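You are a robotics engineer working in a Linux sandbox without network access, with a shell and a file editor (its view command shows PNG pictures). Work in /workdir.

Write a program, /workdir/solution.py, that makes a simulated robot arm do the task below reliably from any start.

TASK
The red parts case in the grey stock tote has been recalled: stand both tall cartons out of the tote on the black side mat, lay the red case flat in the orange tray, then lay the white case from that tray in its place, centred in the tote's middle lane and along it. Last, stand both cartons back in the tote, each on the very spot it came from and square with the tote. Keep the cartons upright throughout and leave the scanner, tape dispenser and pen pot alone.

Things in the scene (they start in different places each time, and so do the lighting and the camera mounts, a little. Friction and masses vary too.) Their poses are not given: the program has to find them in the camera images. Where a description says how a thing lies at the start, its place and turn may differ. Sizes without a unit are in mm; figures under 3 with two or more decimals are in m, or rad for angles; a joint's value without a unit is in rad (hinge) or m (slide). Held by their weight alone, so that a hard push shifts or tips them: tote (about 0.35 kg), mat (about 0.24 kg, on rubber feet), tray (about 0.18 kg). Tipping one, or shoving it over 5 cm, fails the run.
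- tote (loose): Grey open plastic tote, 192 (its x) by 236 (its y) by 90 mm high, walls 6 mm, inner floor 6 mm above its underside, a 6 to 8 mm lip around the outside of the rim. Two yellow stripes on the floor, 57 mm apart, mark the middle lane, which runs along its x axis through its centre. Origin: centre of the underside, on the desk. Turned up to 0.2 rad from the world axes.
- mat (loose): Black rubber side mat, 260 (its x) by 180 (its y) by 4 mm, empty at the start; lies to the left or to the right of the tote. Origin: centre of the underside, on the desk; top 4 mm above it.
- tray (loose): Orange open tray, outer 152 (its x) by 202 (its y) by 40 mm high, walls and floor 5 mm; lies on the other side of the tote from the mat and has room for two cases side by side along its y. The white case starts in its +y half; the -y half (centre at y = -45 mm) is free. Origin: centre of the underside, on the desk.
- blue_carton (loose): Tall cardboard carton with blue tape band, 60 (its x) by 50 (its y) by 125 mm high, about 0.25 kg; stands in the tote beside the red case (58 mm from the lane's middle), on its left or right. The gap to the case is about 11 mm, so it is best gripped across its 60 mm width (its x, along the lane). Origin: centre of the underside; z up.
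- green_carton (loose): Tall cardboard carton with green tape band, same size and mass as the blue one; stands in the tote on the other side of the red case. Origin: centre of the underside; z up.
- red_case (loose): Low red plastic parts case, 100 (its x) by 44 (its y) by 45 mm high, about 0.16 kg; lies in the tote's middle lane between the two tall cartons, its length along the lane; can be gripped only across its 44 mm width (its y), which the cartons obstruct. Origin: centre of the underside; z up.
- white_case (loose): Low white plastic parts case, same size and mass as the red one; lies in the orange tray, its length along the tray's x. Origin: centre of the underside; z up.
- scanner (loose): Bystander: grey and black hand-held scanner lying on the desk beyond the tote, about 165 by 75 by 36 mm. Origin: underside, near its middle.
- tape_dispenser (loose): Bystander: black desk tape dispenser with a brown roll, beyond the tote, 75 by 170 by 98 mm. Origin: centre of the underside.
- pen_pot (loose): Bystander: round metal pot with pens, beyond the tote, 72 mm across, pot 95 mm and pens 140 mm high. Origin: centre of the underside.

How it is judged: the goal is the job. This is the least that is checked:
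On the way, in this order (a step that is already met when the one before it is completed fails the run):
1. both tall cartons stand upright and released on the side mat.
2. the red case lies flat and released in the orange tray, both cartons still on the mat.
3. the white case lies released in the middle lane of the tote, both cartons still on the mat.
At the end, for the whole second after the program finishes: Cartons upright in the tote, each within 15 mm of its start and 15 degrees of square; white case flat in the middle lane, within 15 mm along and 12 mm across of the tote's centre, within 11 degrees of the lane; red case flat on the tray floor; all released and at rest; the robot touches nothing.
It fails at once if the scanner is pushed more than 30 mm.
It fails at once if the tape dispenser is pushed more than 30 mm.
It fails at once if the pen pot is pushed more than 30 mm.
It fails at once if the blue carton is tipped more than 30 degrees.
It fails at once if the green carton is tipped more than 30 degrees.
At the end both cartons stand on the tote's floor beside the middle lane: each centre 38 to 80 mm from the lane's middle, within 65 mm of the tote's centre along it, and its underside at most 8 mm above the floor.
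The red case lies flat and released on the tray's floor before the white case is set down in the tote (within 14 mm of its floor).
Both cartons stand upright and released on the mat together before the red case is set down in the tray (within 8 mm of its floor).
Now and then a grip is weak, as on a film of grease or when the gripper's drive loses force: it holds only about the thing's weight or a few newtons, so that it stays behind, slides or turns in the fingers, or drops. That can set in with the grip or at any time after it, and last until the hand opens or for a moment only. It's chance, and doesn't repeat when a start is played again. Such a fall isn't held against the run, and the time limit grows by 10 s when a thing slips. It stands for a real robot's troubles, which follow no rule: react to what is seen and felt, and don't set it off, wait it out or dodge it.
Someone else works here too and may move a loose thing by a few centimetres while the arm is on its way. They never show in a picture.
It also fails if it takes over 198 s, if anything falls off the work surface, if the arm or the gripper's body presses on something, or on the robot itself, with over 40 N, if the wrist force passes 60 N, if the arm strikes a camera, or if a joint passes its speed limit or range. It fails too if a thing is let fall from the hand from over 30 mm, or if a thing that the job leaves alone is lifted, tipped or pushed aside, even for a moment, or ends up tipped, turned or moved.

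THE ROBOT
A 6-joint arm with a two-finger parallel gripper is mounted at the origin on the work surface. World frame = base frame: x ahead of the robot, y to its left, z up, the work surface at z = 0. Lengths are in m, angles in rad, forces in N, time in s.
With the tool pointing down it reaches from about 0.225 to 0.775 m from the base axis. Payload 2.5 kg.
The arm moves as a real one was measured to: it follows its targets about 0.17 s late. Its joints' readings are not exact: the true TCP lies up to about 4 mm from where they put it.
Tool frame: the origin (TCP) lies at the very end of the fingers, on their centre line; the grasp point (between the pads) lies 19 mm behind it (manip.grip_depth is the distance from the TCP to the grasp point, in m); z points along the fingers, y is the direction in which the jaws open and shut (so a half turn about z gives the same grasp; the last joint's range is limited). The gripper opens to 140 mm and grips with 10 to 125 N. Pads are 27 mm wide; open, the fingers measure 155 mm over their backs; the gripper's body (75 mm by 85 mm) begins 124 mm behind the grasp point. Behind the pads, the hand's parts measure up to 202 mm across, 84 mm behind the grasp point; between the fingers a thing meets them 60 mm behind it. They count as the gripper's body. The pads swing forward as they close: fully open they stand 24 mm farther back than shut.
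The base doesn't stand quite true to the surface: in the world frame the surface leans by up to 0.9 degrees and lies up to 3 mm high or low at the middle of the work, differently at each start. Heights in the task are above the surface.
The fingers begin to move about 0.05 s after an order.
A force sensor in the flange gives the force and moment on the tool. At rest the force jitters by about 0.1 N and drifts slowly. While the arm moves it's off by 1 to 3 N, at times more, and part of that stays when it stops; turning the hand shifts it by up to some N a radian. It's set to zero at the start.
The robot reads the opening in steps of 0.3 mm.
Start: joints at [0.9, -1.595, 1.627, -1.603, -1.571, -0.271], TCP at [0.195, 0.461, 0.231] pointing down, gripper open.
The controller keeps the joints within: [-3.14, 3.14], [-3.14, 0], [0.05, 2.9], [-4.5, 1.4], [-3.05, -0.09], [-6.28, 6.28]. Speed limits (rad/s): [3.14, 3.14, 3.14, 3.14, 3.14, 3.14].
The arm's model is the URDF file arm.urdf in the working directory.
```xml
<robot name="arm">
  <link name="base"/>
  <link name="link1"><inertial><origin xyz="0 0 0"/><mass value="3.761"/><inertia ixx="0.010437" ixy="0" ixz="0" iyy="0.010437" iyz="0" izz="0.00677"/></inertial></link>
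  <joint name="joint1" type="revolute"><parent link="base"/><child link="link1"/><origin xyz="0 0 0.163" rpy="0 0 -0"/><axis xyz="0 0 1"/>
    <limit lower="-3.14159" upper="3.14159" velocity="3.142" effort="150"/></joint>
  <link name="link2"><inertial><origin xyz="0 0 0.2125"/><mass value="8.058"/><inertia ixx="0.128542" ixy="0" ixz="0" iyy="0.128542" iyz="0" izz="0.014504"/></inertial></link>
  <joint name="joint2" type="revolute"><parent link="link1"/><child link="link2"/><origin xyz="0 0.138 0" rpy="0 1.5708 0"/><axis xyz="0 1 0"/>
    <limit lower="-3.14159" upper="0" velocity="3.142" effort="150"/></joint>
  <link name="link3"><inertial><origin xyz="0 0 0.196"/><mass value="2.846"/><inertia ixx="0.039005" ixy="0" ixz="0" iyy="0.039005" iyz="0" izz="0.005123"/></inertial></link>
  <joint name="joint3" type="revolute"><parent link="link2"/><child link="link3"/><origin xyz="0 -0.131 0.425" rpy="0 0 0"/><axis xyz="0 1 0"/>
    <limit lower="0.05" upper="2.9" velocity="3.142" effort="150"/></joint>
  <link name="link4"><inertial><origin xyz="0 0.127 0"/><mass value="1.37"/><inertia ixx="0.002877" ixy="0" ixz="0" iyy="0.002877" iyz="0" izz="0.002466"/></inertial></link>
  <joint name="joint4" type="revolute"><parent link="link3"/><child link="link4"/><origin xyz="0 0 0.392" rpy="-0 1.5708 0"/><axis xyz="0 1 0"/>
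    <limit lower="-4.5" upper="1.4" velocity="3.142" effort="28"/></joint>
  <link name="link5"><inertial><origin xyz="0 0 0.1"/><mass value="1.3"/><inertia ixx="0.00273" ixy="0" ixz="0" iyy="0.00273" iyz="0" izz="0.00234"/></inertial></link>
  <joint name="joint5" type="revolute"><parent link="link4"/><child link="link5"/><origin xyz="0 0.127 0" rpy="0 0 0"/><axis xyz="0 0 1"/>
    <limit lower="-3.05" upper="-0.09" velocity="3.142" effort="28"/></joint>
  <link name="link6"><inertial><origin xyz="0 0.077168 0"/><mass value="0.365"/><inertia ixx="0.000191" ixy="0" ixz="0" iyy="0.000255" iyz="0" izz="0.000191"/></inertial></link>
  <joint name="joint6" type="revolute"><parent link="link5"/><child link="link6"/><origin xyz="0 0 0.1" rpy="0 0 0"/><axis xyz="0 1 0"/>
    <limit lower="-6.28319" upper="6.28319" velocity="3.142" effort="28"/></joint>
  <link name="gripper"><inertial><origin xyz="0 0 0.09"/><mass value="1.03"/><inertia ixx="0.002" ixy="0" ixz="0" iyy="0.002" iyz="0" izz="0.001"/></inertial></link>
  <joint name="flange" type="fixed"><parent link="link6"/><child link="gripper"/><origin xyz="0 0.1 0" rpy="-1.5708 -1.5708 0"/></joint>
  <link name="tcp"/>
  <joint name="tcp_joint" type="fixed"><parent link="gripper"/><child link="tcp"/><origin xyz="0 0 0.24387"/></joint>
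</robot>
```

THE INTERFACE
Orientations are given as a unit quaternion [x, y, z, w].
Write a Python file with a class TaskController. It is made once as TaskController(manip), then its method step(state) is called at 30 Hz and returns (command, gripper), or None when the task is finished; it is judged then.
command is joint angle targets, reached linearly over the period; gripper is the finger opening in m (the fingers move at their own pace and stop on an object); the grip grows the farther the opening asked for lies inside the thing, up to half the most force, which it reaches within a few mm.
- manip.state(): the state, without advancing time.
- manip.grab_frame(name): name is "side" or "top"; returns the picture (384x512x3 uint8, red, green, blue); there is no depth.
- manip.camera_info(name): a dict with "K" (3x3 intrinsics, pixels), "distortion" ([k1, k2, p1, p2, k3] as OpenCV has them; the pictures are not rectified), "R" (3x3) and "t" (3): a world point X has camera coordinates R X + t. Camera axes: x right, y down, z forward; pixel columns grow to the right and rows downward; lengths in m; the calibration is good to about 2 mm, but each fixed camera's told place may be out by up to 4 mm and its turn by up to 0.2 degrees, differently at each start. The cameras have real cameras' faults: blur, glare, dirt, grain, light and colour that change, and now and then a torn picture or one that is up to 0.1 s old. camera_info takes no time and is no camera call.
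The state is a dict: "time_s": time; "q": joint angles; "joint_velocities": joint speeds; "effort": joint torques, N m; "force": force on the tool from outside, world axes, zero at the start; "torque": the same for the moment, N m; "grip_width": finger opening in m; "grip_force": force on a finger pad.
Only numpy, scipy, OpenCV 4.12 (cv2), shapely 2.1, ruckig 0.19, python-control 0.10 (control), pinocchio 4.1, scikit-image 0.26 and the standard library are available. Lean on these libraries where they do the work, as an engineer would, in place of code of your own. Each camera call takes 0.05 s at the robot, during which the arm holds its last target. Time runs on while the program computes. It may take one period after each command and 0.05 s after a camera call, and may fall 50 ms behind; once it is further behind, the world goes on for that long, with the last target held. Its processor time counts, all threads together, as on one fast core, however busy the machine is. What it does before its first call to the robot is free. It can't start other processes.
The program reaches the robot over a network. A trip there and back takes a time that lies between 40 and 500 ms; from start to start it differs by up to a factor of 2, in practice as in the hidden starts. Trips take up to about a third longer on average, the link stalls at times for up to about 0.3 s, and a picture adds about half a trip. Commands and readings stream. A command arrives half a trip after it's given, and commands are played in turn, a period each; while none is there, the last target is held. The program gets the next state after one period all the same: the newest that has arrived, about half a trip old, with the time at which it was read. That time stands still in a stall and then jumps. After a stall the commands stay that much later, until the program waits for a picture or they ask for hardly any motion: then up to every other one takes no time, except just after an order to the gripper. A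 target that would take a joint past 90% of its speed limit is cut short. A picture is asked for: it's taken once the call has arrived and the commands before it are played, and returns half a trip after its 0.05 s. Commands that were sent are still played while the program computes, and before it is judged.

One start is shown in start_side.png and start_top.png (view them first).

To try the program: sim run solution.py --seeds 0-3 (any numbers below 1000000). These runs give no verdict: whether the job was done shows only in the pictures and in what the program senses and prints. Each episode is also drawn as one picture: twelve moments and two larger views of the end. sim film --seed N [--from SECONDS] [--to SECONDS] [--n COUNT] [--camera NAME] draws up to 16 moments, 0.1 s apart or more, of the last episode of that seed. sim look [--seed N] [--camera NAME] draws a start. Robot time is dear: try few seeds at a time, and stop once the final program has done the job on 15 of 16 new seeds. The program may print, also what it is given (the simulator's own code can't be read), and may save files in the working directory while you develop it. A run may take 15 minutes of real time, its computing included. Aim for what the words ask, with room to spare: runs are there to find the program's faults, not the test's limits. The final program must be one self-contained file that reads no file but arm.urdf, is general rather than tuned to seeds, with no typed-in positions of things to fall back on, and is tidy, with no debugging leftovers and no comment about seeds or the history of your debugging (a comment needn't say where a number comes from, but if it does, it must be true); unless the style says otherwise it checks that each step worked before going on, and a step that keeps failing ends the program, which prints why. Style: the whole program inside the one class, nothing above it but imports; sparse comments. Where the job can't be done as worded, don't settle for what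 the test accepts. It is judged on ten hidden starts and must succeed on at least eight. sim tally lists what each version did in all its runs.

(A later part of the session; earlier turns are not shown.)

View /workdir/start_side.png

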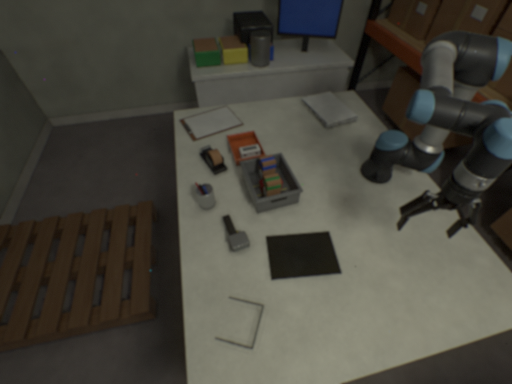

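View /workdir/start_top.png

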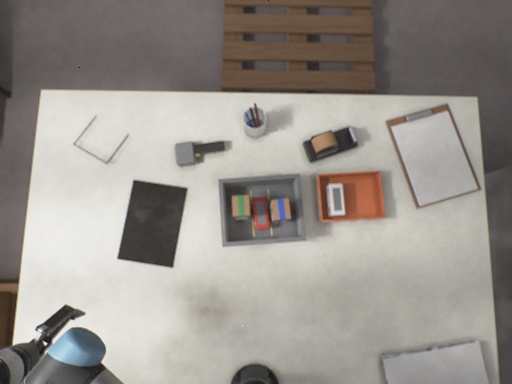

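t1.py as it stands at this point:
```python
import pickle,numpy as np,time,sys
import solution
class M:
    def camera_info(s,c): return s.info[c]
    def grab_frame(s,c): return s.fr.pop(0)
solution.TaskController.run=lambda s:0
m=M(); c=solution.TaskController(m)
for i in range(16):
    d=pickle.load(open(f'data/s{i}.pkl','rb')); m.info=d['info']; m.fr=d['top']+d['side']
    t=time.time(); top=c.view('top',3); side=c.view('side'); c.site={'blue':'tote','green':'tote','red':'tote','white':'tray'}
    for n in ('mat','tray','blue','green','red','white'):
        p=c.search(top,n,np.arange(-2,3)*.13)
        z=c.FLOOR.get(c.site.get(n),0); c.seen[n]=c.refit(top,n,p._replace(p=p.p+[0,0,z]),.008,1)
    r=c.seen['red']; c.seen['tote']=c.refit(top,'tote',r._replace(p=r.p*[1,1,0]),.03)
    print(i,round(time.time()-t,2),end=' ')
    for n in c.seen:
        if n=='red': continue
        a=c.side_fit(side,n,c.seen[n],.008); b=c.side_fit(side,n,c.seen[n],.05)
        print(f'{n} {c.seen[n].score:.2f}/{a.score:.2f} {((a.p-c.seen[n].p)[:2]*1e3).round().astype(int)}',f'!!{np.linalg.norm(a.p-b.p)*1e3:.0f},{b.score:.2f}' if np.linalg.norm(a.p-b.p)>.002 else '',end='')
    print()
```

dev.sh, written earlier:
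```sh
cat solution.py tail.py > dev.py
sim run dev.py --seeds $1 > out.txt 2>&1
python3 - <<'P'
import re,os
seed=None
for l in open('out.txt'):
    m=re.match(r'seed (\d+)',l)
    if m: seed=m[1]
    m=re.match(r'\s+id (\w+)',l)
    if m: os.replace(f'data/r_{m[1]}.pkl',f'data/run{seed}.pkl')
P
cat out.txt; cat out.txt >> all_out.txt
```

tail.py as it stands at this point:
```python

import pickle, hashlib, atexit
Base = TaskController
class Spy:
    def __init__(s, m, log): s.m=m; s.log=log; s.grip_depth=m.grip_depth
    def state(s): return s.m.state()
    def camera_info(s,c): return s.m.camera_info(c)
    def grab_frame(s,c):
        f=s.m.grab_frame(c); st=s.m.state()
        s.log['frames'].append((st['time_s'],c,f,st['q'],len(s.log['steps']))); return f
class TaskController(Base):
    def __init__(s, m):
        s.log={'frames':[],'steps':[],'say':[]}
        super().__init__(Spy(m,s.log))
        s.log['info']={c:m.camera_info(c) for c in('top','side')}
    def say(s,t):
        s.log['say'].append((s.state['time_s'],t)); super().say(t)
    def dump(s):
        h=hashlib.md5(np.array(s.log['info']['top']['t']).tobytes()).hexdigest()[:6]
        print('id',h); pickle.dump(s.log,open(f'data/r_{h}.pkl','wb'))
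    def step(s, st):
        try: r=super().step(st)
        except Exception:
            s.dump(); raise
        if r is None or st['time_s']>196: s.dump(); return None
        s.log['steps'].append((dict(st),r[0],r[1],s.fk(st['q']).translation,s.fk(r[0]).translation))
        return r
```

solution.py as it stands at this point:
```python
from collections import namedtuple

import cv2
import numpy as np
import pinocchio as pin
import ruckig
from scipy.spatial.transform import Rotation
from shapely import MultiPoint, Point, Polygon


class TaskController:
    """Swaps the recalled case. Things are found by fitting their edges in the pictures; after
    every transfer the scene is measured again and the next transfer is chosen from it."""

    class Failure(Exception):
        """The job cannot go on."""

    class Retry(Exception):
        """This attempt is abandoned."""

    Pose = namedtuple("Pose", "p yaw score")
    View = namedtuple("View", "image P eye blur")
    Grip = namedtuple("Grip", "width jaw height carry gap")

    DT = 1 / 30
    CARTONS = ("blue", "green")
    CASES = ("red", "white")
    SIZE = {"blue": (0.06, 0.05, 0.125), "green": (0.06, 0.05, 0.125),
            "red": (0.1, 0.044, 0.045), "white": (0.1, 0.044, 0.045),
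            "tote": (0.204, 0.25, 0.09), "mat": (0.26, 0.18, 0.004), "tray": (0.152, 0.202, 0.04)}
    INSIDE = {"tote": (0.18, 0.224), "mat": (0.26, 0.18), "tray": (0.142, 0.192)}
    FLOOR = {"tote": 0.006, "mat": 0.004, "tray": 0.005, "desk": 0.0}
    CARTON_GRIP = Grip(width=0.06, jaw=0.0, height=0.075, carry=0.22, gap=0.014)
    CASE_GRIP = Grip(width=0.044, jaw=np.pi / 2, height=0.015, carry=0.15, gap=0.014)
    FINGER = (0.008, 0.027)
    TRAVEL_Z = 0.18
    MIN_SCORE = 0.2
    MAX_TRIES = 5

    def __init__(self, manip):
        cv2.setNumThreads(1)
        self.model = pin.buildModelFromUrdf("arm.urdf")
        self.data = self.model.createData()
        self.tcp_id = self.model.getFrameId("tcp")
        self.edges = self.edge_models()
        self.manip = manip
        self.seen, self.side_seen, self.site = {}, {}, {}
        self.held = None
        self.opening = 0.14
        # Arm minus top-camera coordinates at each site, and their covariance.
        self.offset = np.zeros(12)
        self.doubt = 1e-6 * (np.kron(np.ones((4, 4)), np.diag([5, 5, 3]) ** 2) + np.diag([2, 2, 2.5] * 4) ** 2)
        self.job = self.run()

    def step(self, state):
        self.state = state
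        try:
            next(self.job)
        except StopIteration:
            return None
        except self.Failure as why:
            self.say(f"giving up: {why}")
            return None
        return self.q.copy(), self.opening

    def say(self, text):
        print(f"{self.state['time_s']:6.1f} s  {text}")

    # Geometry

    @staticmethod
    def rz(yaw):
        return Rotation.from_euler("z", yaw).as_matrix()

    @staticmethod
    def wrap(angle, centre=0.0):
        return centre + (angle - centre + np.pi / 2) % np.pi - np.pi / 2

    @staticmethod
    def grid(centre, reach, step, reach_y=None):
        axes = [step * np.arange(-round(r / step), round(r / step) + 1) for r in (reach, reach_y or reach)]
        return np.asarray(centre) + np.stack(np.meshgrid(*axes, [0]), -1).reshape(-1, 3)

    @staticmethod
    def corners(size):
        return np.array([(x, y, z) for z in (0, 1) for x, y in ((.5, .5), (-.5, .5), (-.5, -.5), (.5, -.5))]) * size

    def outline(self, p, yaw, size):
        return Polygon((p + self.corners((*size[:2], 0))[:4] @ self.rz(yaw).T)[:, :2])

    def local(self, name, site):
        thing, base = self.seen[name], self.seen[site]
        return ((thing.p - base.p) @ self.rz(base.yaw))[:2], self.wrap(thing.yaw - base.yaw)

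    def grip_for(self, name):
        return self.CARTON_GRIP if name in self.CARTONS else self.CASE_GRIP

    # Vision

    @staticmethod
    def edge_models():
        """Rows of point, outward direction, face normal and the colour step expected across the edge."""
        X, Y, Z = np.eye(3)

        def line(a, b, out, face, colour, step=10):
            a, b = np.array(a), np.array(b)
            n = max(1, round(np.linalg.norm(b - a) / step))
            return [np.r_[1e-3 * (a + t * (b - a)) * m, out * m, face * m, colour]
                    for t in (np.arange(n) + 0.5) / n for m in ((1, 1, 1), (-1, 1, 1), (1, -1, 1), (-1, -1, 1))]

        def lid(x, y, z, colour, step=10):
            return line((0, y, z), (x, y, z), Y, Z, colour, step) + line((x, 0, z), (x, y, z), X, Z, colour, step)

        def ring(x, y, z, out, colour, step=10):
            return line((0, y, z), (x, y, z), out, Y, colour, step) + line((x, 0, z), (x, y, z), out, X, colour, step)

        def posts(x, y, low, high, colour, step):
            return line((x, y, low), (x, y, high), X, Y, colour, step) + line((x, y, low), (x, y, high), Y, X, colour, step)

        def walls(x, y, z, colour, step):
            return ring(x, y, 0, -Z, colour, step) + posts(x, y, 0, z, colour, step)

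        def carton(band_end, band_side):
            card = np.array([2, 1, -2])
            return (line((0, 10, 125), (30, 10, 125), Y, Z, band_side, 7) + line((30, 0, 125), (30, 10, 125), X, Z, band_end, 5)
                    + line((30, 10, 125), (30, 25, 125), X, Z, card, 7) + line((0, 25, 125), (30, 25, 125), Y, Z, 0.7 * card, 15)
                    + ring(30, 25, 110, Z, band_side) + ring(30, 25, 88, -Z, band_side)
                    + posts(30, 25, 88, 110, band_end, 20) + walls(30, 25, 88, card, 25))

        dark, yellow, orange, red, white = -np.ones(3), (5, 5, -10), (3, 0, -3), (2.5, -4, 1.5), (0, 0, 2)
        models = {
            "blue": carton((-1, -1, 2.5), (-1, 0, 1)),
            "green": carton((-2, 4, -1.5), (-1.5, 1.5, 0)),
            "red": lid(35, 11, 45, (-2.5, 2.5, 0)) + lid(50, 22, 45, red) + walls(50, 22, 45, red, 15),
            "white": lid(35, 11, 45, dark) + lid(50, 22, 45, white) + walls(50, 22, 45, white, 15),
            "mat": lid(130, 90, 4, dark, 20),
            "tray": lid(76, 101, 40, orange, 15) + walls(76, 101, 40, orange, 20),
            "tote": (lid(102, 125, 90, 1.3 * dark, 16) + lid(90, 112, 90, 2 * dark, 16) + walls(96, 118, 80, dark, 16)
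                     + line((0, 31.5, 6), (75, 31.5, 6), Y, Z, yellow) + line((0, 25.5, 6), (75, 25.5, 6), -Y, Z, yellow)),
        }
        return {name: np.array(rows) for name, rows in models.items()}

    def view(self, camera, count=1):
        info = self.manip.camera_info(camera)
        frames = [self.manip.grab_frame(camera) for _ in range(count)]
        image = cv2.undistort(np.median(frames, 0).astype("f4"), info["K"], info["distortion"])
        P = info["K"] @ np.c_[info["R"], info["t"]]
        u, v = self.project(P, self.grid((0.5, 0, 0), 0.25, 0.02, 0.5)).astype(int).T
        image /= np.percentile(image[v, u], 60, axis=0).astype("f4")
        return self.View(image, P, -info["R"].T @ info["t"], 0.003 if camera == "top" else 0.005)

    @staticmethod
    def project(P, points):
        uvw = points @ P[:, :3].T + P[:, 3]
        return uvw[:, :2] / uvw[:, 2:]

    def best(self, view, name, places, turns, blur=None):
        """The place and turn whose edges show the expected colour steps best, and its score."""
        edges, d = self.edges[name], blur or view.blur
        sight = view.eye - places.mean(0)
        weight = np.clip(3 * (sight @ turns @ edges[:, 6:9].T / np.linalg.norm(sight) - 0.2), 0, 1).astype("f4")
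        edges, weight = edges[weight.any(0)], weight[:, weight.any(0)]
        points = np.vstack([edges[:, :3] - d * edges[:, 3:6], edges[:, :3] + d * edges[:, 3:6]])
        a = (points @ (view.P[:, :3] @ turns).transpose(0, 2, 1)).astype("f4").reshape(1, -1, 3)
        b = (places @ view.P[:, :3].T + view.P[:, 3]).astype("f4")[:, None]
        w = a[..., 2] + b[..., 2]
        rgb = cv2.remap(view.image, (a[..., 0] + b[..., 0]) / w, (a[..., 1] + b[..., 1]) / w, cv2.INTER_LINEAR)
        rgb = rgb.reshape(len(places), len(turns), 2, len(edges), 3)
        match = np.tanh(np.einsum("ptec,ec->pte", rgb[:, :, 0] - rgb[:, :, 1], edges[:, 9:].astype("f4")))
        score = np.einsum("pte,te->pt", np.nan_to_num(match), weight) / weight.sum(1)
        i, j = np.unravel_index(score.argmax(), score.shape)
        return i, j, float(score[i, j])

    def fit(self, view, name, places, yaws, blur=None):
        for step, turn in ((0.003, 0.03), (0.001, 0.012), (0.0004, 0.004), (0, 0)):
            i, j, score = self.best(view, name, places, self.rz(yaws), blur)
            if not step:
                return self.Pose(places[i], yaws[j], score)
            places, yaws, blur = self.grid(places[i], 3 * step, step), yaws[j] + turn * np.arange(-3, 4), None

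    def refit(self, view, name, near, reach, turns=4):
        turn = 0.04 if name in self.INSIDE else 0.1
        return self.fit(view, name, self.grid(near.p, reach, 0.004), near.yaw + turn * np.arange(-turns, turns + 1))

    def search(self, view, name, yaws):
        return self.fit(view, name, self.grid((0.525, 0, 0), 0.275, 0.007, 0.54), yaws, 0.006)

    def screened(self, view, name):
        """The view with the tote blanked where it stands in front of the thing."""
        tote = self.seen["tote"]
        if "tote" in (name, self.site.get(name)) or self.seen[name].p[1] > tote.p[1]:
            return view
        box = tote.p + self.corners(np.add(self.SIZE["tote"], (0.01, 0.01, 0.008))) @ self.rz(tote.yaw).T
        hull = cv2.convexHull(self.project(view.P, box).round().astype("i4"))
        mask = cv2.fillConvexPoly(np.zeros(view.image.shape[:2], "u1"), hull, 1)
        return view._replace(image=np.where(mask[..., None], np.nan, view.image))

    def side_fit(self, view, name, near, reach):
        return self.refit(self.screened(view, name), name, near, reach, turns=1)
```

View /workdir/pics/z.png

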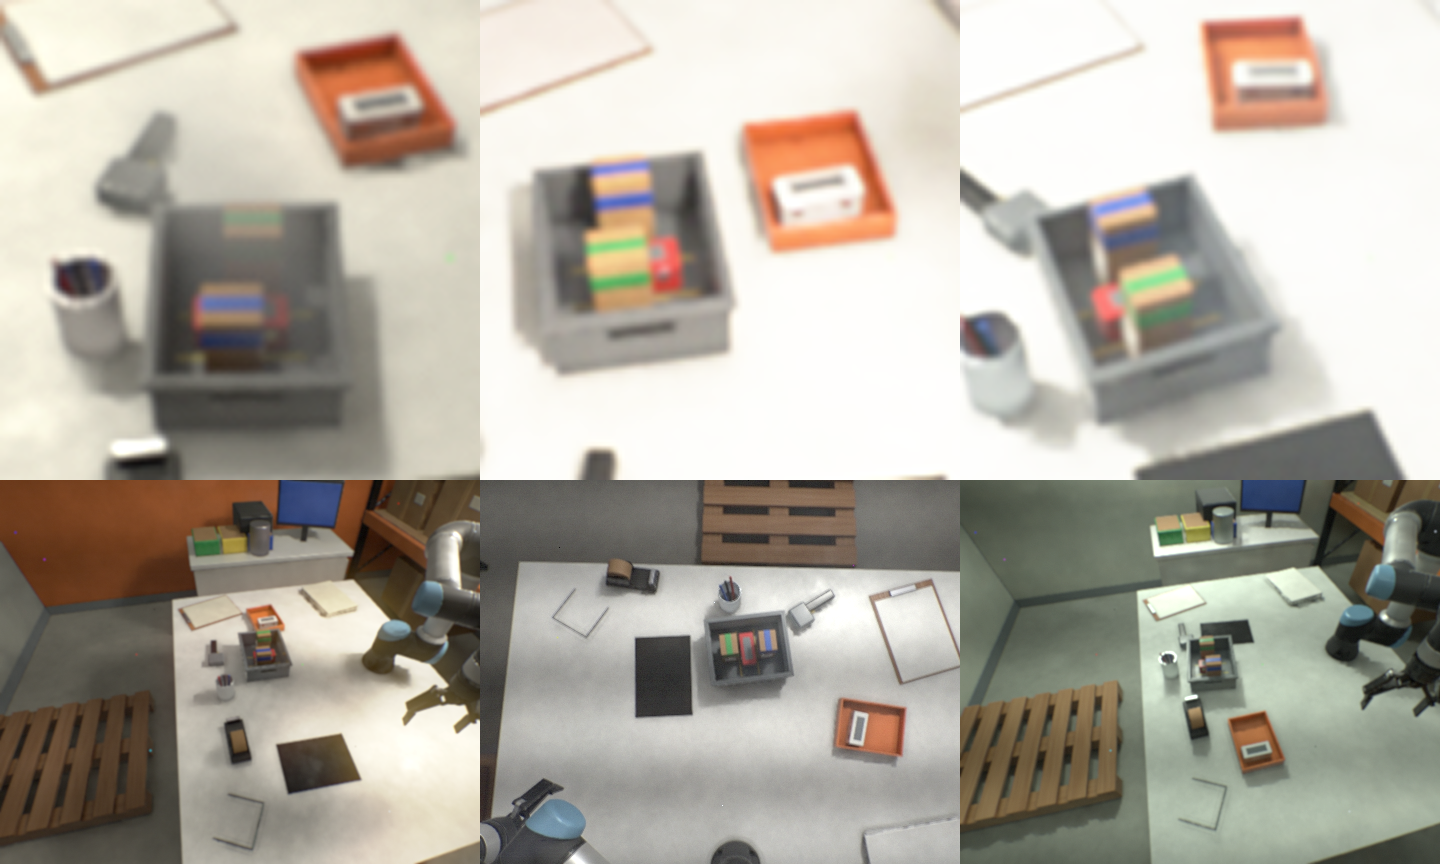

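```bash
cd /workdir; python3 - <<'E'
s=open('solution.py').read()
s=s.replace('''        def ring(x, y''','''        def brim(x, y, z, colour, step=10):
            """A top edge that shows only while the wall below it faces away."""
            return (line((0, y, z), (x, y, z), Y, Z - 0.8 * Y, colour, step)
                    + line((x, 0, z), (x, y, z), X, Z - 0.8 * X, colour, step))

        def ring(x, y''')
s=s.replace("lid(50, 22, 45","brim(50, 22, 45").replace("lid(76,","brim(76,").replace("lid(102,","brim(102,")
s=s.replace('''    Grip = namedtuple("Grip", "width jaw height carry gap")
''','''    Grip = namedtuple("Grip", "width jaw height")
''')
s=s.replace('''    CARTON_GRIP = Grip(width=0.06, jaw=0.0, height=0.075, carry=0.22, gap=0.014)
    CASE_GRIP = Grip(width=0.044, jaw=np.pi / 2, height=0.015, carry=0.15, gap=0.014)
    FINGER = (0.008, 0.027)
    TRAVEL_Z = 0.18
    MIN_SCORE = 0.2
''','''    # The second grip of each pair is for a thing that has ended up with no finger room for the first.
    CARTON_GRIPS = (Grip(0.06, 0.0, 0.075), Grip(0.05, np.pi / 2, 0.075))
    CASE_GRIPS = (Grip(0.044, np.pi / 2, 0.015), Grip(0.1, 0.0, 0.008))
    FINGER_THICKNESS, FINGER_WIDTH = 0.008, 0.027
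    TRAVEL_Z = 0.18
    CARRY_Z = 0.14
    TIME_LIMIT = 198
''')
s=s.replace("from shapely import MultiPoint, Point, Polygon","from shapely import Point, Polygon")
s=s.replace("self.seen, self.side_seen, self.site = {}, {}, {}\n        self.held = None\n","self.seen, self.site = {}, {}\n        self.held = None\n")
a=s.index("    def grip_for"); b=s.index("    # Vision")
s=s[:a]+'''    def neighbours(self, name, above=0.0):
        return [self.outline(*self.seen[n][:2], self.SIZE[n]) for n in self.CARTONS + self.CASES
                if n != name and self.SIZE[n][2] > above]

'''+s[b:]
s+='''
    def settle_on_floor(self, view, name, pose):
        """Records which site the thing is in and refits it at the height of that floor."""
        inside = [s for s in self.INSIDE if self.outline(*self.seen[s][:2], self.SIZE[s]).contains(Point(pose.p[:2]))]
        self.site[name] = inside[0] if inside else "desk"
        self.seen[name] = self.refit(view, name, pose._replace(p=np.r_[pose.p[:2], self.FLOOR[self.site[name]]]), 0, 0)

    def survey(self):
        top = self.view("top", 3)
        self.side = self.view("side")
        found = {name: self.search(top, name, 0.13 * np.arange(-3, 4)) for name in self.SIZE if name != "tote"}
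        found["tote"] = self.refit(top, "tote", found["red"], 0.03)
        for name in self.INSIDE:
            self.seen[name] = found[name]
        for name in self.CARTONS + self.CASES:
            self.settle_on_floor(top, name, found[name])
        for name, pose in self.seen.items():
            if pose.score < 0.1 or self.site.get(name) not in (None, "tray" if name == "white" else "tote"):
                raise self.Retry(f"cannot make out the {name} one" if name in self.site else f"cannot make out the {name}")

    def look(self):
        """Draws the arm back and measures everything again."""
        hand = self.fk(self.q)
        yield from self.move(np.array([0.24, np.clip(hand.translation[1], -0.25, 0.25), 0.25]))
        yield from self.settle()
        top = self.view("top", 2)
        self.side = self.view("side")
        for name, old in self.seen.items():
            if name == self.held:
                continue
            pose = self.refit(top, name, old, 0.004, 1)
            if pose.score < 0.9 * old.score:
                other = self.refit(top, name, old, 0.06)
                if name in self.site and other.score < 0.7 * old.score:
                    other = max(other, self.search(top, name, np.arange(0, np.pi, 0.15)), key=lambda f: f.score)
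                if other.score > pose.score + 0.03:
                    pose = other
            if np.linalg.norm(pose.p - old.p) > 0.012:
                self.say(f"{name} is {1e3 * np.linalg.norm(pose.p - old.p):.0f} mm from where it was expected")
            if name in self.site:
                self.settle_on_floor(top, name, pose)
            else:
                self.seen[name] = pose

    def was_moved(self, view, names):
        """Whether the side camera shows one of the things elsewhere than at the last look."""
        for name in names:
            before = self.side_fit(self.side, name, self.seen[name], 0.012)
            now = self.side_fit(view, name, before, 0.05)
            stay = self.best(self.screened(view, name), name, self.grid(before.p, 0.003, 0.001), self.rz([before.yaw]))[2]
            self.debug("moved?", name, (now.p - before.p)[:2] * 1e3, before.score, now.score, stay)
            if np.linalg.norm(now.p - before.p) > 0.008 and now.score > 1.15 * stay + 0.01:
                self.say(f"{name} seems to have been moved")
                return True
        return False

    def slipped(self, view):
        """Whether the held thing has slid or turned in the fingers; if so its pose in the hand is updated."""
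        hand = self.fk(self.q)
        thing = hand * self.in_hand
        along, jaw, down = hand.rotation.T
        case = self.held in self.CASES
        slides, shifts = np.arange(-0.004, 0.056, 0.001), 0.002 * np.arange(-10, 11) if case else [0]
        moves = np.array([s * down + u * along for s in slides for u in shifts])
        tilts = 0.05 * np.arange(-14, 15) if case else np.zeros(1)
        turns = Rotation.from_rotvec(np.outer(tilts, jaw)).as_matrix() @ thing.rotation
        places = thing.translation + self.side_bias + moves
        i, j, score = self.best(view, self.held, places, turns)
        stay = self.best(view, self.held, places[np.linalg.norm(moves, axis=1) < 0.0045], turns[np.abs(tilts) < 0.06])[2]
        self.debug("slip?", self.held, moves[i] * 1e3, tilts[j], score, stay)
        if score < 1.1 * stay + 0.01:
            return False
        self.say(f"{self.held} has slid {1e3 * moves[i] @ down:.0f} mm and turned {np.degrees(tilts[j]):.0f} deg in the fingers")
        self.in_hand = hand.actInv(pin.SE3(turns[j], thing.translation + moves[i]))
        self.steady = False
        return True

    def debug(self, *a):
        pass

    # Camera-to-arm calibration, learnt from the things that are set down

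    def slot(self, site):
        return np.kron(np.eye(4)[list(self.FLOOR).index(site)], np.eye(3))

    def to_arm(self, p, site):
        return p + self.slot(site) @ self.offset

    def learn(self, row, value, noise):
        miss, spread = value - row @ self.offset, row @ self.doubt @ row + noise ** 2
        if miss ** 2 < 12 * spread:
            gain = self.doubt @ row / spread
            self.offset = self.offset + gain * miss
            self.doubt = self.doubt - np.outer(gain, row @ self.doubt)

    def calibrate(self, before, source, grasp, after, site, release):
        """The jaws centre a thing; along the pads and in height it keeps the offset it was gripped with."""
        a, b = self.slot(source), self.slot(site)
        da, db = grasp.translation - before.p, release.translation - after.p
        pad_a, pad_b, jaw_b = grasp.rotation[:, 0], release.rotation[:, 0], release.rotation[:, 1]
        self.learn(b[2] - a[2], db[2] - da[2], 0.001)
        self.learn(jaw_b @ b, jaw_b @ db, 0.001)
        self.learn(pad_b @ b - pad_a @ a, pad_b @ db - pad_a @ da, 0.0012)
        self.debug("offset", self.offset[:9] * 1e3)

    # Motion

    def fk(self, q):
        pin.framesForwardKinematics(self.model, self.data, np.asarray(q))
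        return self.data.oMf[self.tcp_id].copy()

    def ik(self, goal):
        q = self.q.copy()
        for _ in range(20):
            error = pin.log6(self.fk(q).actInv(goal)).vector
            if np.abs(error).max() < 1e-6:
                if (q < self.model.lowerPositionLimit + 0.05).any() or (q > self.model.upperPositionLimit - 0.05).any():
                    break
                return q
            q += np.linalg.solve(pin.computeFrameJacobian(self.model, self.data, q, self.tcp_id), error)
        raise self.Failure("a pose is out of reach")

    def downward(self, jaw):
        """The hand pointing down with its jaws along this heading, kept within one half turn of the wrist."""
        return self.rz(self.wrap(jaw, self.jaw_centre)) @ np.array([[0, 1, 0], [1, 0, 0], [0, 0, -1.0]])

    def move(self, p, R=None, speed=0.45, stop=None):
        """Straight line; returns True if stop() cut it short."""
        start = self.fk(self.q)
        shift = p - start.translation
        turn = np.zeros(3) if R is None else pin.log3(start.rotation.T @ R)
        length = max(np.linalg.norm(shift), 0.4 * np.linalg.norm(turn), 1e-5)
        plan, path = ruckig.InputParameter(1), ruckig.Trajectory(1)
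        plan.target_position = [length]
        plan.max_velocity, plan.max_acceleration, plan.max_jerk = [speed], [1.0], [6.0]
        ruckig.Ruckig(1).calculate(plan, path)
        for t in np.arange(self.DT, path.duration + self.DT, self.DT):
            s = path.at_time(min(t, path.duration))[0][0] / length
            self.q = self.ik(pin.SE3(start.rotation @ pin.exp3(s * turn), start.translation + s * shift))
            yield
            if stop and stop():
                return True
        return False

    def move_z(self, z, speed=0.25, stop=None):
        return (yield from self.move(np.r_[self.fk(self.q).translation[:2], z], speed=speed, stop=stop))

    def descend(self, stages):
        """Goes down through (height, speed) stages; on contact backs off to it and returns True."""
        history = []

        def pressed(limit):
            history.append(self.state["force"][2])
            return history[-1] - np.median(history[-45:]) > limit

        for z, speed in stages:
            if z >= self.fk(self.q).translation[2]:
                continue
            limit = 3.0 if speed < 0.008 else 6.0
            if (yield from self.move_z(z, speed, lambda: pressed(limit) or self.lost())):
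                break
        else:
            for _ in range(12):
                yield
                if pressed(6.0):
                    break
            else:
                return False
        self.q = np.array(self.state["q"])
        return not self.lost()

    def wait(self, seconds, until=None):
        for _ in range(round(seconds / self.DT)):
            yield
            if until and until():
                return True
        return False

    def settle(self):
        yield from self.wait(1.5, lambda: np.abs(self.state["q"] - self.q).max() < 0.0015)

    # Handling

    def lost(self):
        return self.held is not None and self.state["grip_width"] < self.grip.width - 0.0055

    def weak(self):
        return self.state["grip_force"] < 30

    def finger_gaps(self, name, p, yaw, site, grip):
        """How far each finger may stand off the thing: halfway into the free room on that side."""
        obstacles = self.neighbours(name, grip.height)
        obstacles += [self.outline(*self.seen[s][:2], self.SIZE[s]) - self.outline(*self.seen[s][:2], self.INSIDE[s])
                      for s in ("tote", "tray") if self.SIZE[s][2] > grip.height]
        jaw, reach, gaps = self.rz(yaw + grip.jaw)[:, 0], 0.028 + self.FINGER_THICKNESS, []
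        for sign in (1, -1):
            face = self.outline(p + sign * jaw * grip.width / 2, yaw + grip.jaw, (1e-4, self.FINGER_WIDTH + 0.008))
            lane = self.outline(p + sign * jaw * (grip.width + reach) / 2, yaw + grip.jaw, (reach, self.FINGER_WIDTH + 0.008))
            room = min([reach] + [face.distance(o & lane) for o in obstacles if o.intersects(lane)])
            gaps.append((room - self.FINGER_THICKNESS) / 2)
        return np.array(gaps)

    def pick(self, name, check):
        thing, site, tall = self.seen[name], self.site[name], self.SIZE[name][2]
        for self.grip in self.CARTON_GRIPS if name in self.CARTONS else self.CASE_GRIPS:
            gaps = self.finger_gaps(name, thing.p, thing.yaw, site, self.grip)
            if gaps.min() > 0.0025:
                break
        else:
            raise self.Failure(f"there is no room for the fingers beside the {name} one")
        self.debug("gaps", gaps * 1e3, thing.score)
        gaps = np.minimum(gaps, gaps.min() + 0.003)
        base = self.to_arm(thing.p, site) + self.rz(thing.yaw + self.grip.jaw)[:, 0] * (gaps[0] - gaps[1]) / 2
        top, depth = base[2] + tall, base[2] + self.grip.height
        self.opening = self.grip.width + gaps.sum()
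        yield from self.move(np.r_[base[:2], self.TRAVEL_Z], self.downward(thing.yaw + self.grip.jaw))
        yield from self.move_z(top + 0.025)
        yield from self.settle()
        if check and self.was_moved(self.view("side"), [name]):
            raise self.Retry("looking again")
        tight = gaps.min() < 0.01 or not self.steady
        if (yield from self.descend([(top + 0.006, 0.05), (top - 0.02, 0.01 if tight else 0.03), (depth, 0.04)])):
            self.steady = False
            raise self.Retry("a finger met something on the way down")
        self.opening = self.grip.width + 0.002
        yield from self.wait(0.15)
        self.opening = self.grip.width - 0.008
        gripped = yield from self.wait(1.2, lambda: not self.weak())
        if not gripped or abs(self.state["grip_width"] - self.grip.width) > 0.005:
            yield from self.release(gaps.min())
            raise self.Retry("the grip is weak or has missed")
        self.held, self.steady = name, True
        hand = self.fk(self.q)
        self.in_hand = hand.actInv(pin.SE3(self.rz(thing.yaw), base))
        self.side_bias = self.side_fit(self.view("side"), name, thing._replace(p=thing.p), 0.008).p - base
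        weakened = yield from self.move_z(self.CARRY_Z + self.grip.height, 0.2, self.weak)
        yield from self.settle()
        if self.lost():
            raise self.Retry(f"the {name} one slipped out of the fingers")
        slid = self.slipped(self.view("side"))
        if weakened or (slid and check):
            self.steady = False
            yield from self.set_down(pin.SE3(self.rz(thing.yaw), base), 0.004, gaps.min())
            raise self.Retry(f"the grip on the {name} one gave way, so it was put back")
        return hand

    def free_spot(self, name, site, wish):
        """The point nearest the wish, in the site's frame, that leaves room to the sides and to other things."""
        reach, step, enough = {"mat": (0.04, 0.005, 0.03), "tray": (0.024, 0.003, 0.016), "tote": (0.004, 0.001, 0.008)}[site]
        base = self.seen[site]
        floor, others = self.outline(base.p, base.yaw, self.INSIDE[site]), self.neighbours(name)

        def merit(point):
            shape = self.outline(base.p + self.rz(base.yaw) @ point, base.yaw, self.SIZE[name])
            room = min([enough, floor.exterior.distance(shape)] + [o.distance(shape) for o in others])
            return room * floor.contains(shape) - 0.1 * np.linalg.norm(point[:2] - wish)

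        point = max(self.grid((*wish, self.FLOOR[site]), reach, step), key=merit)
        return base.p + self.rz(base.yaw) @ point

    def place(self, name, site, wish):
        source = self.site[name]
        rise = self.slot(site)[2] - self.slot(source)[2]
        margin = 0.001 + 2 * np.sqrt(rise @ self.doubt @ rise)
        clear = {"mat": 0.06, "tray": 0.095, "tote": self.CARRY_Z}[site]
        watched = [site] + [n for n in self.CASES if n != name and self.site[n] == site == "tray"]
        for attempt in range(3):
            spot, yaw = self.free_spot(name, site, wish), self.seen[site].yaw
            turn = self.downward(yaw + self.grip.jaw) @ (self.in_hand.rotation if self.steady else self.rest).T.T
            goal = pin.SE3(self.rz(self.wrap(yaw, np.arctan2(turn[1, 0], turn[0, 0]))), self.to_arm(spot, site))
            hand = goal * self.in_hand.inverse()
            yield from self.move(np.r_[hand.translation[:2], self.CARRY_Z + self.grip.height], hand.rotation, 0.35)
            if not self.lost():
                yield from self.move_z(clear + self.grip.height, 0.2, self.lost)
                yield from self.settle()
            if self.lost():
                raise self.Retry(f"the {name} one slipped out of the fingers")
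            view = self.view("side")
            self.slipped(view)
            if attempt == 2 or not self.was_moved(view, watched):
                break
            yield from self.move_z(self.CARRY_Z + self.grip.height)
            yield from self.look()
        gap = self.finger_gaps(name, spot, yaw, site, self.grip).min()
        release = yield from self.set_down(goal, margin, gap)
        self.seen[name], self.site[name] = self.Pose(spot, yaw, self.seen[name].score), site
        return release

    def set_down(self, goal, margin, gap):
        """Lowers the held thing to its goal pose until it is felt to touch, and lets go."""
        hand = goal * self.in_hand.inverse()
        floor = hand.translation[2]
        lowest = goal.translation[2] + self.grip.height - margin - 0.002
        if not self.steady:
            margin += 0.006
            yield from self.move(np.r_[hand.translation[:2], self.fk(self.q).translation[2]], hand.rotation, 0.2)
        touched = yield from self.descend([(floor + margin + 0.006, 0.12), (floor + margin, 0.014), (lowest, 0.005)])
        if self.lost():
            raise self.Retry(f"the {self.held} one slipped out of the fingers")
        release = self.fk(self.q)
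        self.debug("touch", touched, (release.translation[2] - floor) * 1e3, margin * 1e3)
        self.steady &= touched
        yield from self.wait(0.25)
        yield from self.release(gap)
        return release

    def release(self, gap):
        self.held = None
        self.opening = self.grip.width + 2 * np.clip(gap, 0.003, 0.01)
        if not (yield from self.wait(2, lambda: self.state["grip_width"] > self.opening - 0.002)):
            raise self.Failure("the hand does not open")

    def transfer(self, name, site, wish, check):
        self.say(f"{name} to the {site}")
        before, source = self.seen[name], self.site[name]
        try:
            grasp = yield from self.pick(name, check)
            self.rest = self.in_hand.rotation.copy() if self.steady else self.downward(before.yaw + self.grip.jaw).T @ self.rz(before.yaw)
            release = yield from self.place(name, site, wish)
        except self.Retry as why:
            self.say(str(why))
            self.steady &= self.held is None
            self.held = release = None
        yield from self.move_z(max(self.TRAVEL_Z, self.fk(self.q).translation[2]))
        yield from self.look()
        if release is not None and self.steady:
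            self.calibrate(before, source, grasp, self.seen[name], site, release)
        if self.site[name] in self.INSIDE:
            p, yaw = self.local(name, self.site[name])
            self.debug("result", (p - wish) * 1e3, yaw, self.seen[name].score)

    # The job

    def rests_in(self, name, site, margin):
        floor = self.outline(*self.seen[site][:2], self.INSIDE[site]).buffer(-margin)
        return floor.contains(self.outline(*self.seen[name][:2], self.SIZE[name]))

    def rests_at(self, name, spot, tolerance):
        p, yaw = self.local(name, "tote")
        return np.linalg.norm(p - spot) < tolerance and abs(yaw) < 15 * tolerance

    def next_transfer(self, home, side, settled):
        """The first thing that is not where the job needs it, with its site and spot; None when done."""
        near, far = sorted(self.CARTONS, key=lambda n: -side * home[n][1])
        hurry = self.state["time_s"] > self.TIME_LIMIT - (25 if "white" in settled else 65)

        def placed(name, spot):
            if self.rests_at(name, spot, 0.01 if hurry or name in settled else 0.006):
                settled.add(name)
                return True
            return False

        red_done = self.rests_in("red", "tray", -0.003)
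        if not (red_done and placed("white", (0, 0))):
            for name, spot in ((near, (-0.045, 0.028 * side)), (far, (0.045, -0.028 * side))):
                if not self.rests_in(name, "mat", 0.005):
                    return name, "mat", spot
            return ("white", "tote", (0, 0)) if red_done else ("red", "tray", (0, -0.045))
        for name in (far, near):
            if not placed(name, home[name]):
                return name, "tote", home[name]
        return None

    def run(self):
        self.q = np.array(self.state["q"])
        jaw = self.fk(self.q).rotation[:, 1]
        self.jaw_centre = (np.floor(np.arctan2(jaw[1], jaw[0]) / (np.pi / 2)) + 0.5) * np.pi / 2
        self.steady = True
        for attempt in range(self.MAX_TRIES):
            try:
                self.survey()
                break
            except self.Retry as why:
                if attempt == self.MAX_TRIES - 1:
                    raise self.Failure(why)
                yield from self.wait(0.5)
        home = {name: self.local(name, "tote")[0] for name in self.CARTONS}
        side = np.sign(self.seen["mat"].p[1] - self.seen["tote"].p[1])
        tries, settled = {}, set()
        while todo := self.next_transfer(home, side, settled):
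            name, site, spot = todo
            count = tries[name, site] = tries.get((name, site), 0) + 1
            if count > self.MAX_TRIES:
                raise self.Failure(f"{self.MAX_TRIES} tries did not get the {name} one to its place in the {site}")
            if count >= 2 and self.site[name] == site == "tote":
                settled.add(name)
            yield from self.transfer(name, site, np.array(spot), check=count <= 2)
        self.say("done")
'''
open('solution.py','w').write(s)
t=open('tail.py').read()
t=t.replace("    def dump(s):","""    def debug(s,*a):
        s.say('     # '+' '.join(str(np.round(x,1).tolist()) if isinstance(x,np.ndarray) else f'{x:.2f}' if isinstance(x,float) else str(x) for x in a))
    def look(s):
        yield from super().look()
    def dump(s):""")
open('tail.py','w').write(t)
E
python3 t1.py | grep '!!'; time bash dev.sh 2-5
```

```text
seed 2: ran (118.88 s, 1.69 s of it while the program computed)
  peaks (forces smoothed over 0.04 s; joint_speed as a share of its limit): {'wrist_N': 16.62, 'joint_speed': 0.59}; upsets: ['mat was moved 19 mm at 13.1 s']
  printed:
       0.0 s  green to the mat
       0.0 s       # gaps [14.0, 14.0] 0.42
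       5.1 s       # moved? green [0.0, -0.4] 0.29 0.29 0.28
      10.5 s       # slip? green [0.0, 0.0, -0.0] 0.00 0.36 0.36
      13.7 s       # slip? green [0.0, -0.0, -3.0] 0.00 0.22 0.22
      13.7 s       # moved? mat [17.4, -9.4] 0.70 0.65 0.37
      13.7 s  mat seems to have been moved
      16.2 s  mat is 19 mm from where it was expected
      19.4 s       # slip? green [0.0, -0.0, -2.0] 0.00 0.22 0.22
      19.4 s       # moved? mat [0.0, 0.0] 0.71 0.67 0.67
      23.5 s       # touch True -3.26 8.07
      26.5 s       # offset [-2.4, 1.3, 1.5, -3.2, -0.6, -1.5, -2.6, 0.3, -0.0]
      26.5 s       # result [3.0, 2.6] 0.01 0.32
      26.5 s  blue to the mat
      26.5 s       # gaps [14.0, 14.0] 0.47
      29.9 s       # moved? blue [0.0, 0.0] 0.36 0.35 0.35
      35.4 s       # slip? blue [0.0, 0.0, -1.0] 0.00 0.40 0.40
      38.6 s       # slip? blue [0.0, 0.0, -4.0] 0.00 0.23 0.23
      38.6 s       # moved? mat [0.0, 0.0] 0.66 0.60 0.60
      41.2 s       # touch True -0.68 2.92
      44.2 s       # offset [-2.7, 1.3, 1.7, -3.5, -0.6, -1.7, -2.9, 0.3, -0.0]
      44.2 s       # result [5.3, 0.3] -0.02 0.40
      44.2 s  red to the tray
      44.2 s       # gaps [14.0, 14.0] 0.62
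      48.5 s       # moved? red [0.4, 0.4] 0.54 0.45 0.45
      53.3 s       # slip? red [-2.0, 0.4, -2.0] 0.00 0.48 0.48
      56.0 s       # slip? red [0.0, 0.0, -1.0] 0.05 0.39 0.39
      56.0 s       # moved? tray [0.4, 3.6] 0.72 0.65 0.65
      56.0 s       # moved? white [0.0, 0.0] 0.73 0.72 0.72
      58.7 s       # touch True 5.14 7.16
      62.1 s       # offset [-2.9, -1.2, 0.1, -3.8, -3.1, -3.1, -3.3, -2.6, 3.1]
      62.1 s       # result [0.3, 3.0] 0.00 0.46
      62.1 s  white to the tote
      62.1 s       # gaps [9.7, 14.0] 0.76
      65.7 s       # moved? white [1.8, 0.0] 0.73 0.51 0.51
      72.3 s       # slip? white [0.0, -0.0, -1.0] 0.00 0.52 0.52
      74.6 s       # slip? white [0.0, 0.0, -2.0] 0.00 0.41 0.41
      74.6 s       # moved? tote [0.0, 0.0] 0.59 0.55 0.55
      77.9 s       # touch True -0.60 2.90
      81.4 s       # offset [-3.1, -2.6, -0.0, -4.0, -4.4, -3.2, -3.4, -2.8, 3.2]
      81.4 s       # result [-0.2, 1.2] 0.00 0.77
      81.4 s  blue to the tote
      81.4 s       # gaps [14.0, 14.0] 0.40
      85.2 s       # moved? blue [0.0, -0.4] 0.22 0.22 0.21
      90.7 s       # slip? blue [0.0, -0.0, -2.0] 0.00 0.22 0.22
      93.1 s       # slip? blue [-0.0, 0.0, 4.0] 0.00 0.39 0.39
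      93.1 s       # moved? tote [0.4, -0.4] 0.52 0.45 0.45
      95.8 s       # touch True 1.29 2.38
      99.1 s       # offset [-3.3, -2.6, 0.1, -4.0, -4.2, -3.5, -3.5, -2.7, 3.4]
      99.1 s       # result [-0.1, 0.6] 0.04 0.47
      99.1 s  green to the tote
      99.1 s       # gaps [14.0, 14.0] 0.33
     102.7 s       # moved? green [0.0, 0.0] 0.17 0.17 0.17
     108.1 s       # slip? green [-0.0, -0.0, -3.0] 0.00 0.22 0.22
     110.4 s       # slip? green [0.0, 0.0, 2.0] 0.00 0.36 0.36
     110.4 s       # moved? tote [0.0, 0.0] 0.55 0.52 0.52
     113.2 s       # touch True 0.40 2.13
     116.5 s       # offset [-2.9, -2.6, 0.2, -4.0, -4.2, -3.6, -3.2, -2.8, 3.4]
     116.5 s       # result [-2.1, 0.1] -0.03 0.42
     116.5 s  done
    id 45f196
seed 3: ran (105.61 s, 1.79 s of it while the program computed)
  peaks (forces smoothed over 0.04 s; joint_speed as a share of its limit): {'wrist_N': 27.57, 'joint_speed': 0.6}; upsets: ['mat was moved 25 mm at 4.0 s']
  printed:
       0.0 s  blue to the mat
       0.0 s       # gaps [14.0, 14.0] 0.45
       4.6 s       # moved? blue [0.0, 0.0] 0.33 0.32 0.32
       9.6 s       # slip? blue [0.0, -0.0, -2.0] 0.00 0.34 0.33
      12.2 s       # slip? blue [0.0, -0.0, -2.0] 0.00 0.21 0.21
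      12.2 s       # moved? mat [-11.0, 21.0] 0.53 0.48 0.19
      12.2 s  mat seems to have been moved
      14.6 s  mat is 25 mm from where it was expected
      17.4 s       # slip? blue [0.0, -0.0, -2.0] 0.00 0.23 0.23
      17.4 s       # moved? mat [-0.8, 0.8] 0.51 0.46 0.46
      20.9 s       # touch True -1.71 8.07
      23.6 s       # offset [-0.0, 0.9, 0.8, -0.0, -1.0, -0.8, -0.0, -0.0, -0.0]
      23.6 s       # result [0.1, 2.8] 0.00 0.39
      23.6 s  green to the mat
      23.6 s       # gaps [14.0, 14.0] 0.49
      26.6 s       # moved? green [0.0, 0.0] 0.41 0.38 0.38
      31.5 s       # slip? green [0.0, 0.0, -2.0] 0.00 0.38 0.38
      34.3 s       # slip? green [0.0, 0.0, -2.0] 0.00 0.34 0.34
      34.3 s       # moved? mat [-0.4, -0.4] 0.45 0.39 0.39
      36.2 s       # touch True 1.43 2.92
      39.1 s       # offset [-0.2, 0.7, 0.4, -0.1, -0.8, -0.4, -0.1, -0.0, -0.0]
      39.1 s       # result [-0.3, -1.0] -0.02 0.45
      39.1 s  red to the tray
      39.1 s       # gaps [14.0, 14.0] 0.67
      42.8 s       # moved? red [0.6, 0.4] 0.58 0.48 0.48
      47.3 s       # slip? red [-0.0, 0.0, -1.0] 0.00 0.44 0.44
      49.8 s       # slip? red [0.0, 0.0, -2.0] 0.00 0.40 0.40
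      49.8 s       # moved? tray [0.0, -0.6] 0.71 0.63 0.63
      49.8 s       # moved? white [0.0, 0.0] 0.73 0.72 0.72
      52.8 s       # touch True 2.04 7.16
      56.0 s       # offset [-0.2, 1.5, -0.2, -0.0, 0.0, -1.0, 0.1, 0.9, 1.2]
      56.0 s       # result [-0.4, -1.0] 0.00 0.54
      56.0 s  white to the tote
      56.0 s       # gaps [9.7, 14.0] 0.79
      59.0 s       # moved? white [1.4, 1.6] 0.74 0.50 0.48
      65.2 s       # slip? white [4.0, -0.4, -4.0] 0.10 0.42 0.42
      67.3 s       # slip? white [-0.0, 0.0, -7.0] 0.00 0.42 0.39
      67.3 s       # moved? tote [-2.2, -0.4] 0.39 0.35 0.35
      69.4 s       # touch True 6.00 2.90
      72.6 s       # offset [-0.4, 0.4, -0.2, -0.2, -1.1, -1.0, 0.1, 0.8, 1.2]
      72.6 s       # result [0.4, 1.4] -0.01 0.78
      72.6 s  green to the tote
      72.6 s       # gaps [14.0, 14.0] 0.46
      75.9 s       # moved? green [0.0, 0.0] 0.28 0.27 0.27
      80.9 s       # slip? green [-0.0, -0.0, -1.0] 0.00 0.30 0.30
      82.8 s       # slip? green [-0.0, 0.0, -0.0] 0.00 0.38 0.38
      82.8 s       # moved? tote [-3.4, -0.4] 0.29 0.27 0.27
      85.6 s       # touch True 0.56 2.38
      88.6 s       # offset [0.2, 0.4, -0.1, -0.1, -1.0, -1.1, 0.7, 0.8, 1.3]
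      88.6 s       # result [-1.6, 0.4] 0.00 0.49
      88.6 s  blue to the tote
      88.6 s       # gaps [14.0, 14.0] 0.40
      91.5 s       # moved? blue [-0.4, 0.0] 0.22 0.21 0.21
      96.5 s       # slip? blue [0.0, -0.0, -2.0] 0.00 0.21 0.21
      98.3 s       # slip? blue [0.0, -0.0, -1.0] 0.00 0.32 0.32
      98.3 s       # moved? tote [3.4, -1.4] 0.25 0.28 0.28
     100.7 s       # touch True 1.74 2.14
     103.6 s       # offset [0.3, 0.4, 0.0, -0.1, -1.2, -1.4, 0.8, 0.8, 1.4]
     103.6 s       # result [-0.4, -1.0] 0.00 0.43
     103.6 s  done
    id ece1cc
seed 4: ran (122.7 s, 3.12 s of it while the program computed)
  peaks (forces smoothed over 0.04 s; joint_speed as a share of its limit): {'wrist_N': 14.4, 'joint_speed': 0.62}
  printed:
       0.0 s  green to the mat
       0.0 s       # gaps [14.0, 14.0] 0.41
       4.5 s       # moved? green [0.8, -0.6] 0.27 0.19 0.19
       9.7 s       # slip? green [0.0, 0.0, -2.0] 0.00 0.13 0.13
      12.5 s       # slip? green [-0.0, 0.0, -3.0] 0.00 0.09 0.09
      12.5 s       # moved? mat [0.0, -1.0] 0.83 0.74 0.74
      15.4 s       # touch True 1.86 8.07
      18.6 s       # offset [2.0, 0.0, -0.9, 2.2, -0.4, 0.9, 1.9, -0.2, -0.0]
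      18.6 s       # result [-2.6, 1.3] -0.02 0.27
      18.6 s  blue to the mat
      18.6 s       # gaps [14.0, 14.0] 0.47
      22.6 s       # moved? blue [0.4, 0.6] 0.35 0.22 0.22
      27.7 s       # slip? blue [0.0, 0.0, -3.0] 0.00 0.24 0.24
      30.8 s       # slip? blue [0.0, 0.0, -3.0] 0.00 0.09 0.09
      30.8 s       # moved? mat [0.0, 0.6] 0.75 0.69 0.69
      33.1 s       # touch True -0.32 2.92
      36.5 s       # offset [2.1, 0.1, -0.8, 2.3, -0.5, 0.8, 2.0, -0.2, -0.0]
      36.5 s       # result [-0.4, 0.4] -0.01 0.33
      36.5 s  red to the tray
      36.5 s       # gaps [14.0, 14.0] 0.66
      40.7 s       # moved? red [0.6, 0.2] 0.54 0.41 0.40
      45.3 s       # slip? red [0.0, 0.0, 0.0] -0.05 0.32 0.32
      48.1 s       # slip? red [2.0, -0.0, -1.0] 0.00 0.28 0.28
      48.1 s       # moved? tray [-0.4, 2.8] 0.60 0.49 0.48
      48.1 s       # moved? white [-0.4, 0.0] 0.66 0.70 0.70
      51.7 s       # touch True -0.20 7.16
      54.9 s       # offset [2.1, 0.0, -0.7, 2.3, -0.5, 0.8, 2.0, -0.2, -0.1]
      54.9 s       # result [-0.4, 0.8] 0.02 0.43
      54.9 s  white to the tote
      54.9 s       # gaps [9.4, 14.0] 0.68
      58.7 s       # moved? white [2.0, 0.0] 0.72 0.39 0.39
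      63.7 s       # slip? white [2.0, -0.1, -1.0] 0.05 0.28 0.28
      65.7 s       # touch False -6.00 10.00
      66.3 s  the grip on the white one gave way, so it was put back
      69.0 s       # result [-1.1, 44.6] -0.03 0.68
      69.0 s  white to the tote
      69.0 s       # gaps [10.4, 14.0] 0.68
      72.2 s       # moved? white [2.4, -0.4] 0.72 0.37 0.37
      78.5 s       # slip? white [6.0, -0.3, 4.0] 0.05 0.24 0.23
      80.9 s       # slip? white [2.0, -0.3, 0.0] 0.00 0.29 0.29
      80.9 s       # moved? tote [-1.4, 0.0] 0.62 0.58 0.58
      83.8 s       # touch True 0.94 2.90
      87.1 s       # offset [2.1, -0.4, -0.6, 2.3, -0.9, 1.0, 1.8, -0.3, -0.4]
      87.1 s       # result [-1.0, 0.0] 0.00 0.66
      87.1 s  blue to the tote
      87.1 s       # gaps [14.0, 14.0] 0.39
      90.8 s       # moved? blue [-9.0, 1.0] 0.16 0.11 0.10
      96.0 s       # slip? blue [-0.0, -0.0, -2.0] 0.00 0.06 0.06
      98.2 s       # slip? blue [0.0, 0.0, 3.0] 0.00 0.27 0.27
      98.2 s       # moved? tote [1.0, -1.0] 0.51 0.49 0.49
     101.0 s       # touch True 0.84 2.38
     104.0 s       # offset [2.2, -0.4, -0.5, 2.3, -1.0, 0.8, 1.8, -0.3, -0.3]
     104.0 s       # result [-0.2, -0.2] 0.00 0.32
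     104.0 s  green to the tote
     104.0 s       # gaps [14.0, 14.0] 0.30
     107.5 s       # moved? green [-3.4, 1.0] 0.13 0.07 0.07
     112.6 s       # slip? green [-0.0, 0.0, 1.0] 0.00 0.09 0.09
     114.7 s       # slip? green [0.0, -0.0, 1.0] 0.00 0.13 0.13
     114.7 s       # moved? tote [0.4, -0.4] 0.47 0.48 0.48
     117.5 s       # touch True 0.21 2.13
     120.5 s       # offset [2.5, -0.5, -0.5, 2.3, -1.1, 0.8, 2.2, -0.3, -0.3]
     120.5 s       # result [-0.8, -0.1] 0.01 0.34
     120.5 s  done
    id 1992a8
seed 5: ran (104.32 s, 2.33 s of it while the program computed)
  peaks (forces smoothed over 0.04 s; joint_speed as a share of its limit): {'wrist_N': 10.37, 'joint_speed': 0.5}
  printed:
       0.0 s  green to the mat
       0.0 s       # gaps [14.0, 14.0] 0.42
       4.6 s       # moved? green [0.0, 0.0] 0.39 0.39 0.39
       9.6 s       # slip? green [0.0, 0.0, -2.0] 0.00 0.46 0.46
      12.6 s       # slip? green [0.0, -0.0, 4.0] 0.00 0.41 0.41
      12.6 s       # moved? mat [-2.4, -0.6] 0.91 0.77 0.76
      14.7 s       # touch True 5.66 8.07
      17.7 s       # offset [1.5, -0.4, -2.6, 1.7, -0.0, 2.6, 1.5, -0.2, -0.0]
      17.7 s       # result [-1.9, -1.1] -0.02 0.36
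      17.7 s  blue to the mat
      17.7 s       # gaps [14.0, 14.0] 0.42
      21.0 s       # moved? blue [0.0, -0.4] 0.34 0.33 0.33
      26.1 s       # slip? blue [-0.0, -0.0, -2.0] 0.00 0.40 0.40
      29.1 s       # slip? blue [0.0, 0.0, 4.0] 0.00 0.51 0.51
      29.1 s       # moved? mat [0.0, -1.4] 0.91 0.87 0.87
      31.1 s       # touch True 1.14 2.92
      34.2 s       # offset [1.5, -0.5, -2.9, 1.8, 0.1, 2.9, 1.6, -0.2, -0.0]
      34.2 s       # result [-0.4, -0.1] 0.01 0.41
      34.2 s  red to the tray
      34.2 s       # gaps [14.0, 14.0] 0.64
      37.9 s       # moved? red [0.0, 0.8] 0.61 0.51 0.51
      42.4 s       # slip? red [0.0, 0.0, -3.0] 0.00 0.48 0.48
      45.1 s       # slip? red [2.0, -0.2, -2.0] 0.00 0.32 0.32
      45.1 s       # moved? tray [1.0, -3.2] 0.64 0.66 0.65
      45.1 s       # moved? white [-0.4, -0.4] 0.49 0.51 0.51
      49.5 s       # touch True -4.74 7.16
      52.5 s       # offset [1.9, -3.6, -1.4, 1.4, -3.0, 4.3, 0.4, -3.7, -2.8]
      52.5 s       # result [1.7, 3.8] -0.01 0.44
      52.5 s  white to the tote
      52.5 s       # gaps [11.7, 14.0] 0.74
      56.2 s       # moved? white [0.0, -0.4] 0.51 0.51 0.51
      60.8 s       # slip? white [2.0, -0.0, -1.0] 0.05 0.27 0.27
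      62.7 s       # slip? white [-2.0, 0.2, -1.0] 0.00 0.39 0.39
      62.7 s       # moved? tote [0.0, 0.0] 0.52 0.50 0.50
      65.6 s       # touch True 0.54 2.90
      69.1 s       # offset [1.9, -3.1, -1.3, 1.5, -2.5, 4.3, 0.4, -3.6, -3.0]
      69.1 s       # result [0.0, -0.2] -0.00 0.69
      69.1 s  blue to the tote
      69.1 s       # gaps [14.0, 14.0] 0.40
      72.5 s       # moved? blue [0.0, 0.0] 0.48 0.50 0.50
      77.4 s       # slip? blue [0.0, 0.0, -1.0] 0.00 0.48 0.48
      79.7 s       # slip? blue [0.0, 0.0, -1.0] 0.00 0.35 0.35
      79.7 s       # moved? tote [0.4, -0.4] 0.44 0.42 0.42
      82.5 s       # touch True 0.29 2.38
      85.8 s       # offset [3.0, -3.2, -1.3, 1.6, -2.4, 4.3, 1.4, -3.7, -3.0]
      85.8 s       # result [-1.2, 0.3] -0.01 0.40
      85.8 s  green to the tote
      85.8 s       # gaps [14.0, 14.0] 0.34
      89.1 s       # moved? green [0.0, 0.4] 0.50 0.51 0.51
      94.1 s       # slip? green [0.0, 0.0, 0.0] 0.00 0.45 0.45
      96.3 s       # slip? green [0.0, 0.0, 0.0] 0.00 0.41 0.41
      96.3 s       # moved? tote [0.0, 0.4] 0.44 0.40 0.40
      98.9 s       # touch True 1.03 2.13
     102.2 s       # offset [2.9, -3.2, -1.2, 1.6, -2.4, 4.1, 1.4, -3.7, -2.9]
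     102.2 s       # result [0.3, -0.5] 0.01 0.40
     102.2 s  done
    id ea5cc8
seed 2 drawn, picture: /workdir/pics/film_26_2.png
seed 3 drawn, picture: /workdir/pics/film_26_3.png
seed 4 drawn, picture: /workdir/pics/film_26_4.png
seed 5 drawn, picture: /workdir/pics/film_26_5.png
4 run

real	1m28.185s
user	0m0.059s
sys	0m0.002s
```

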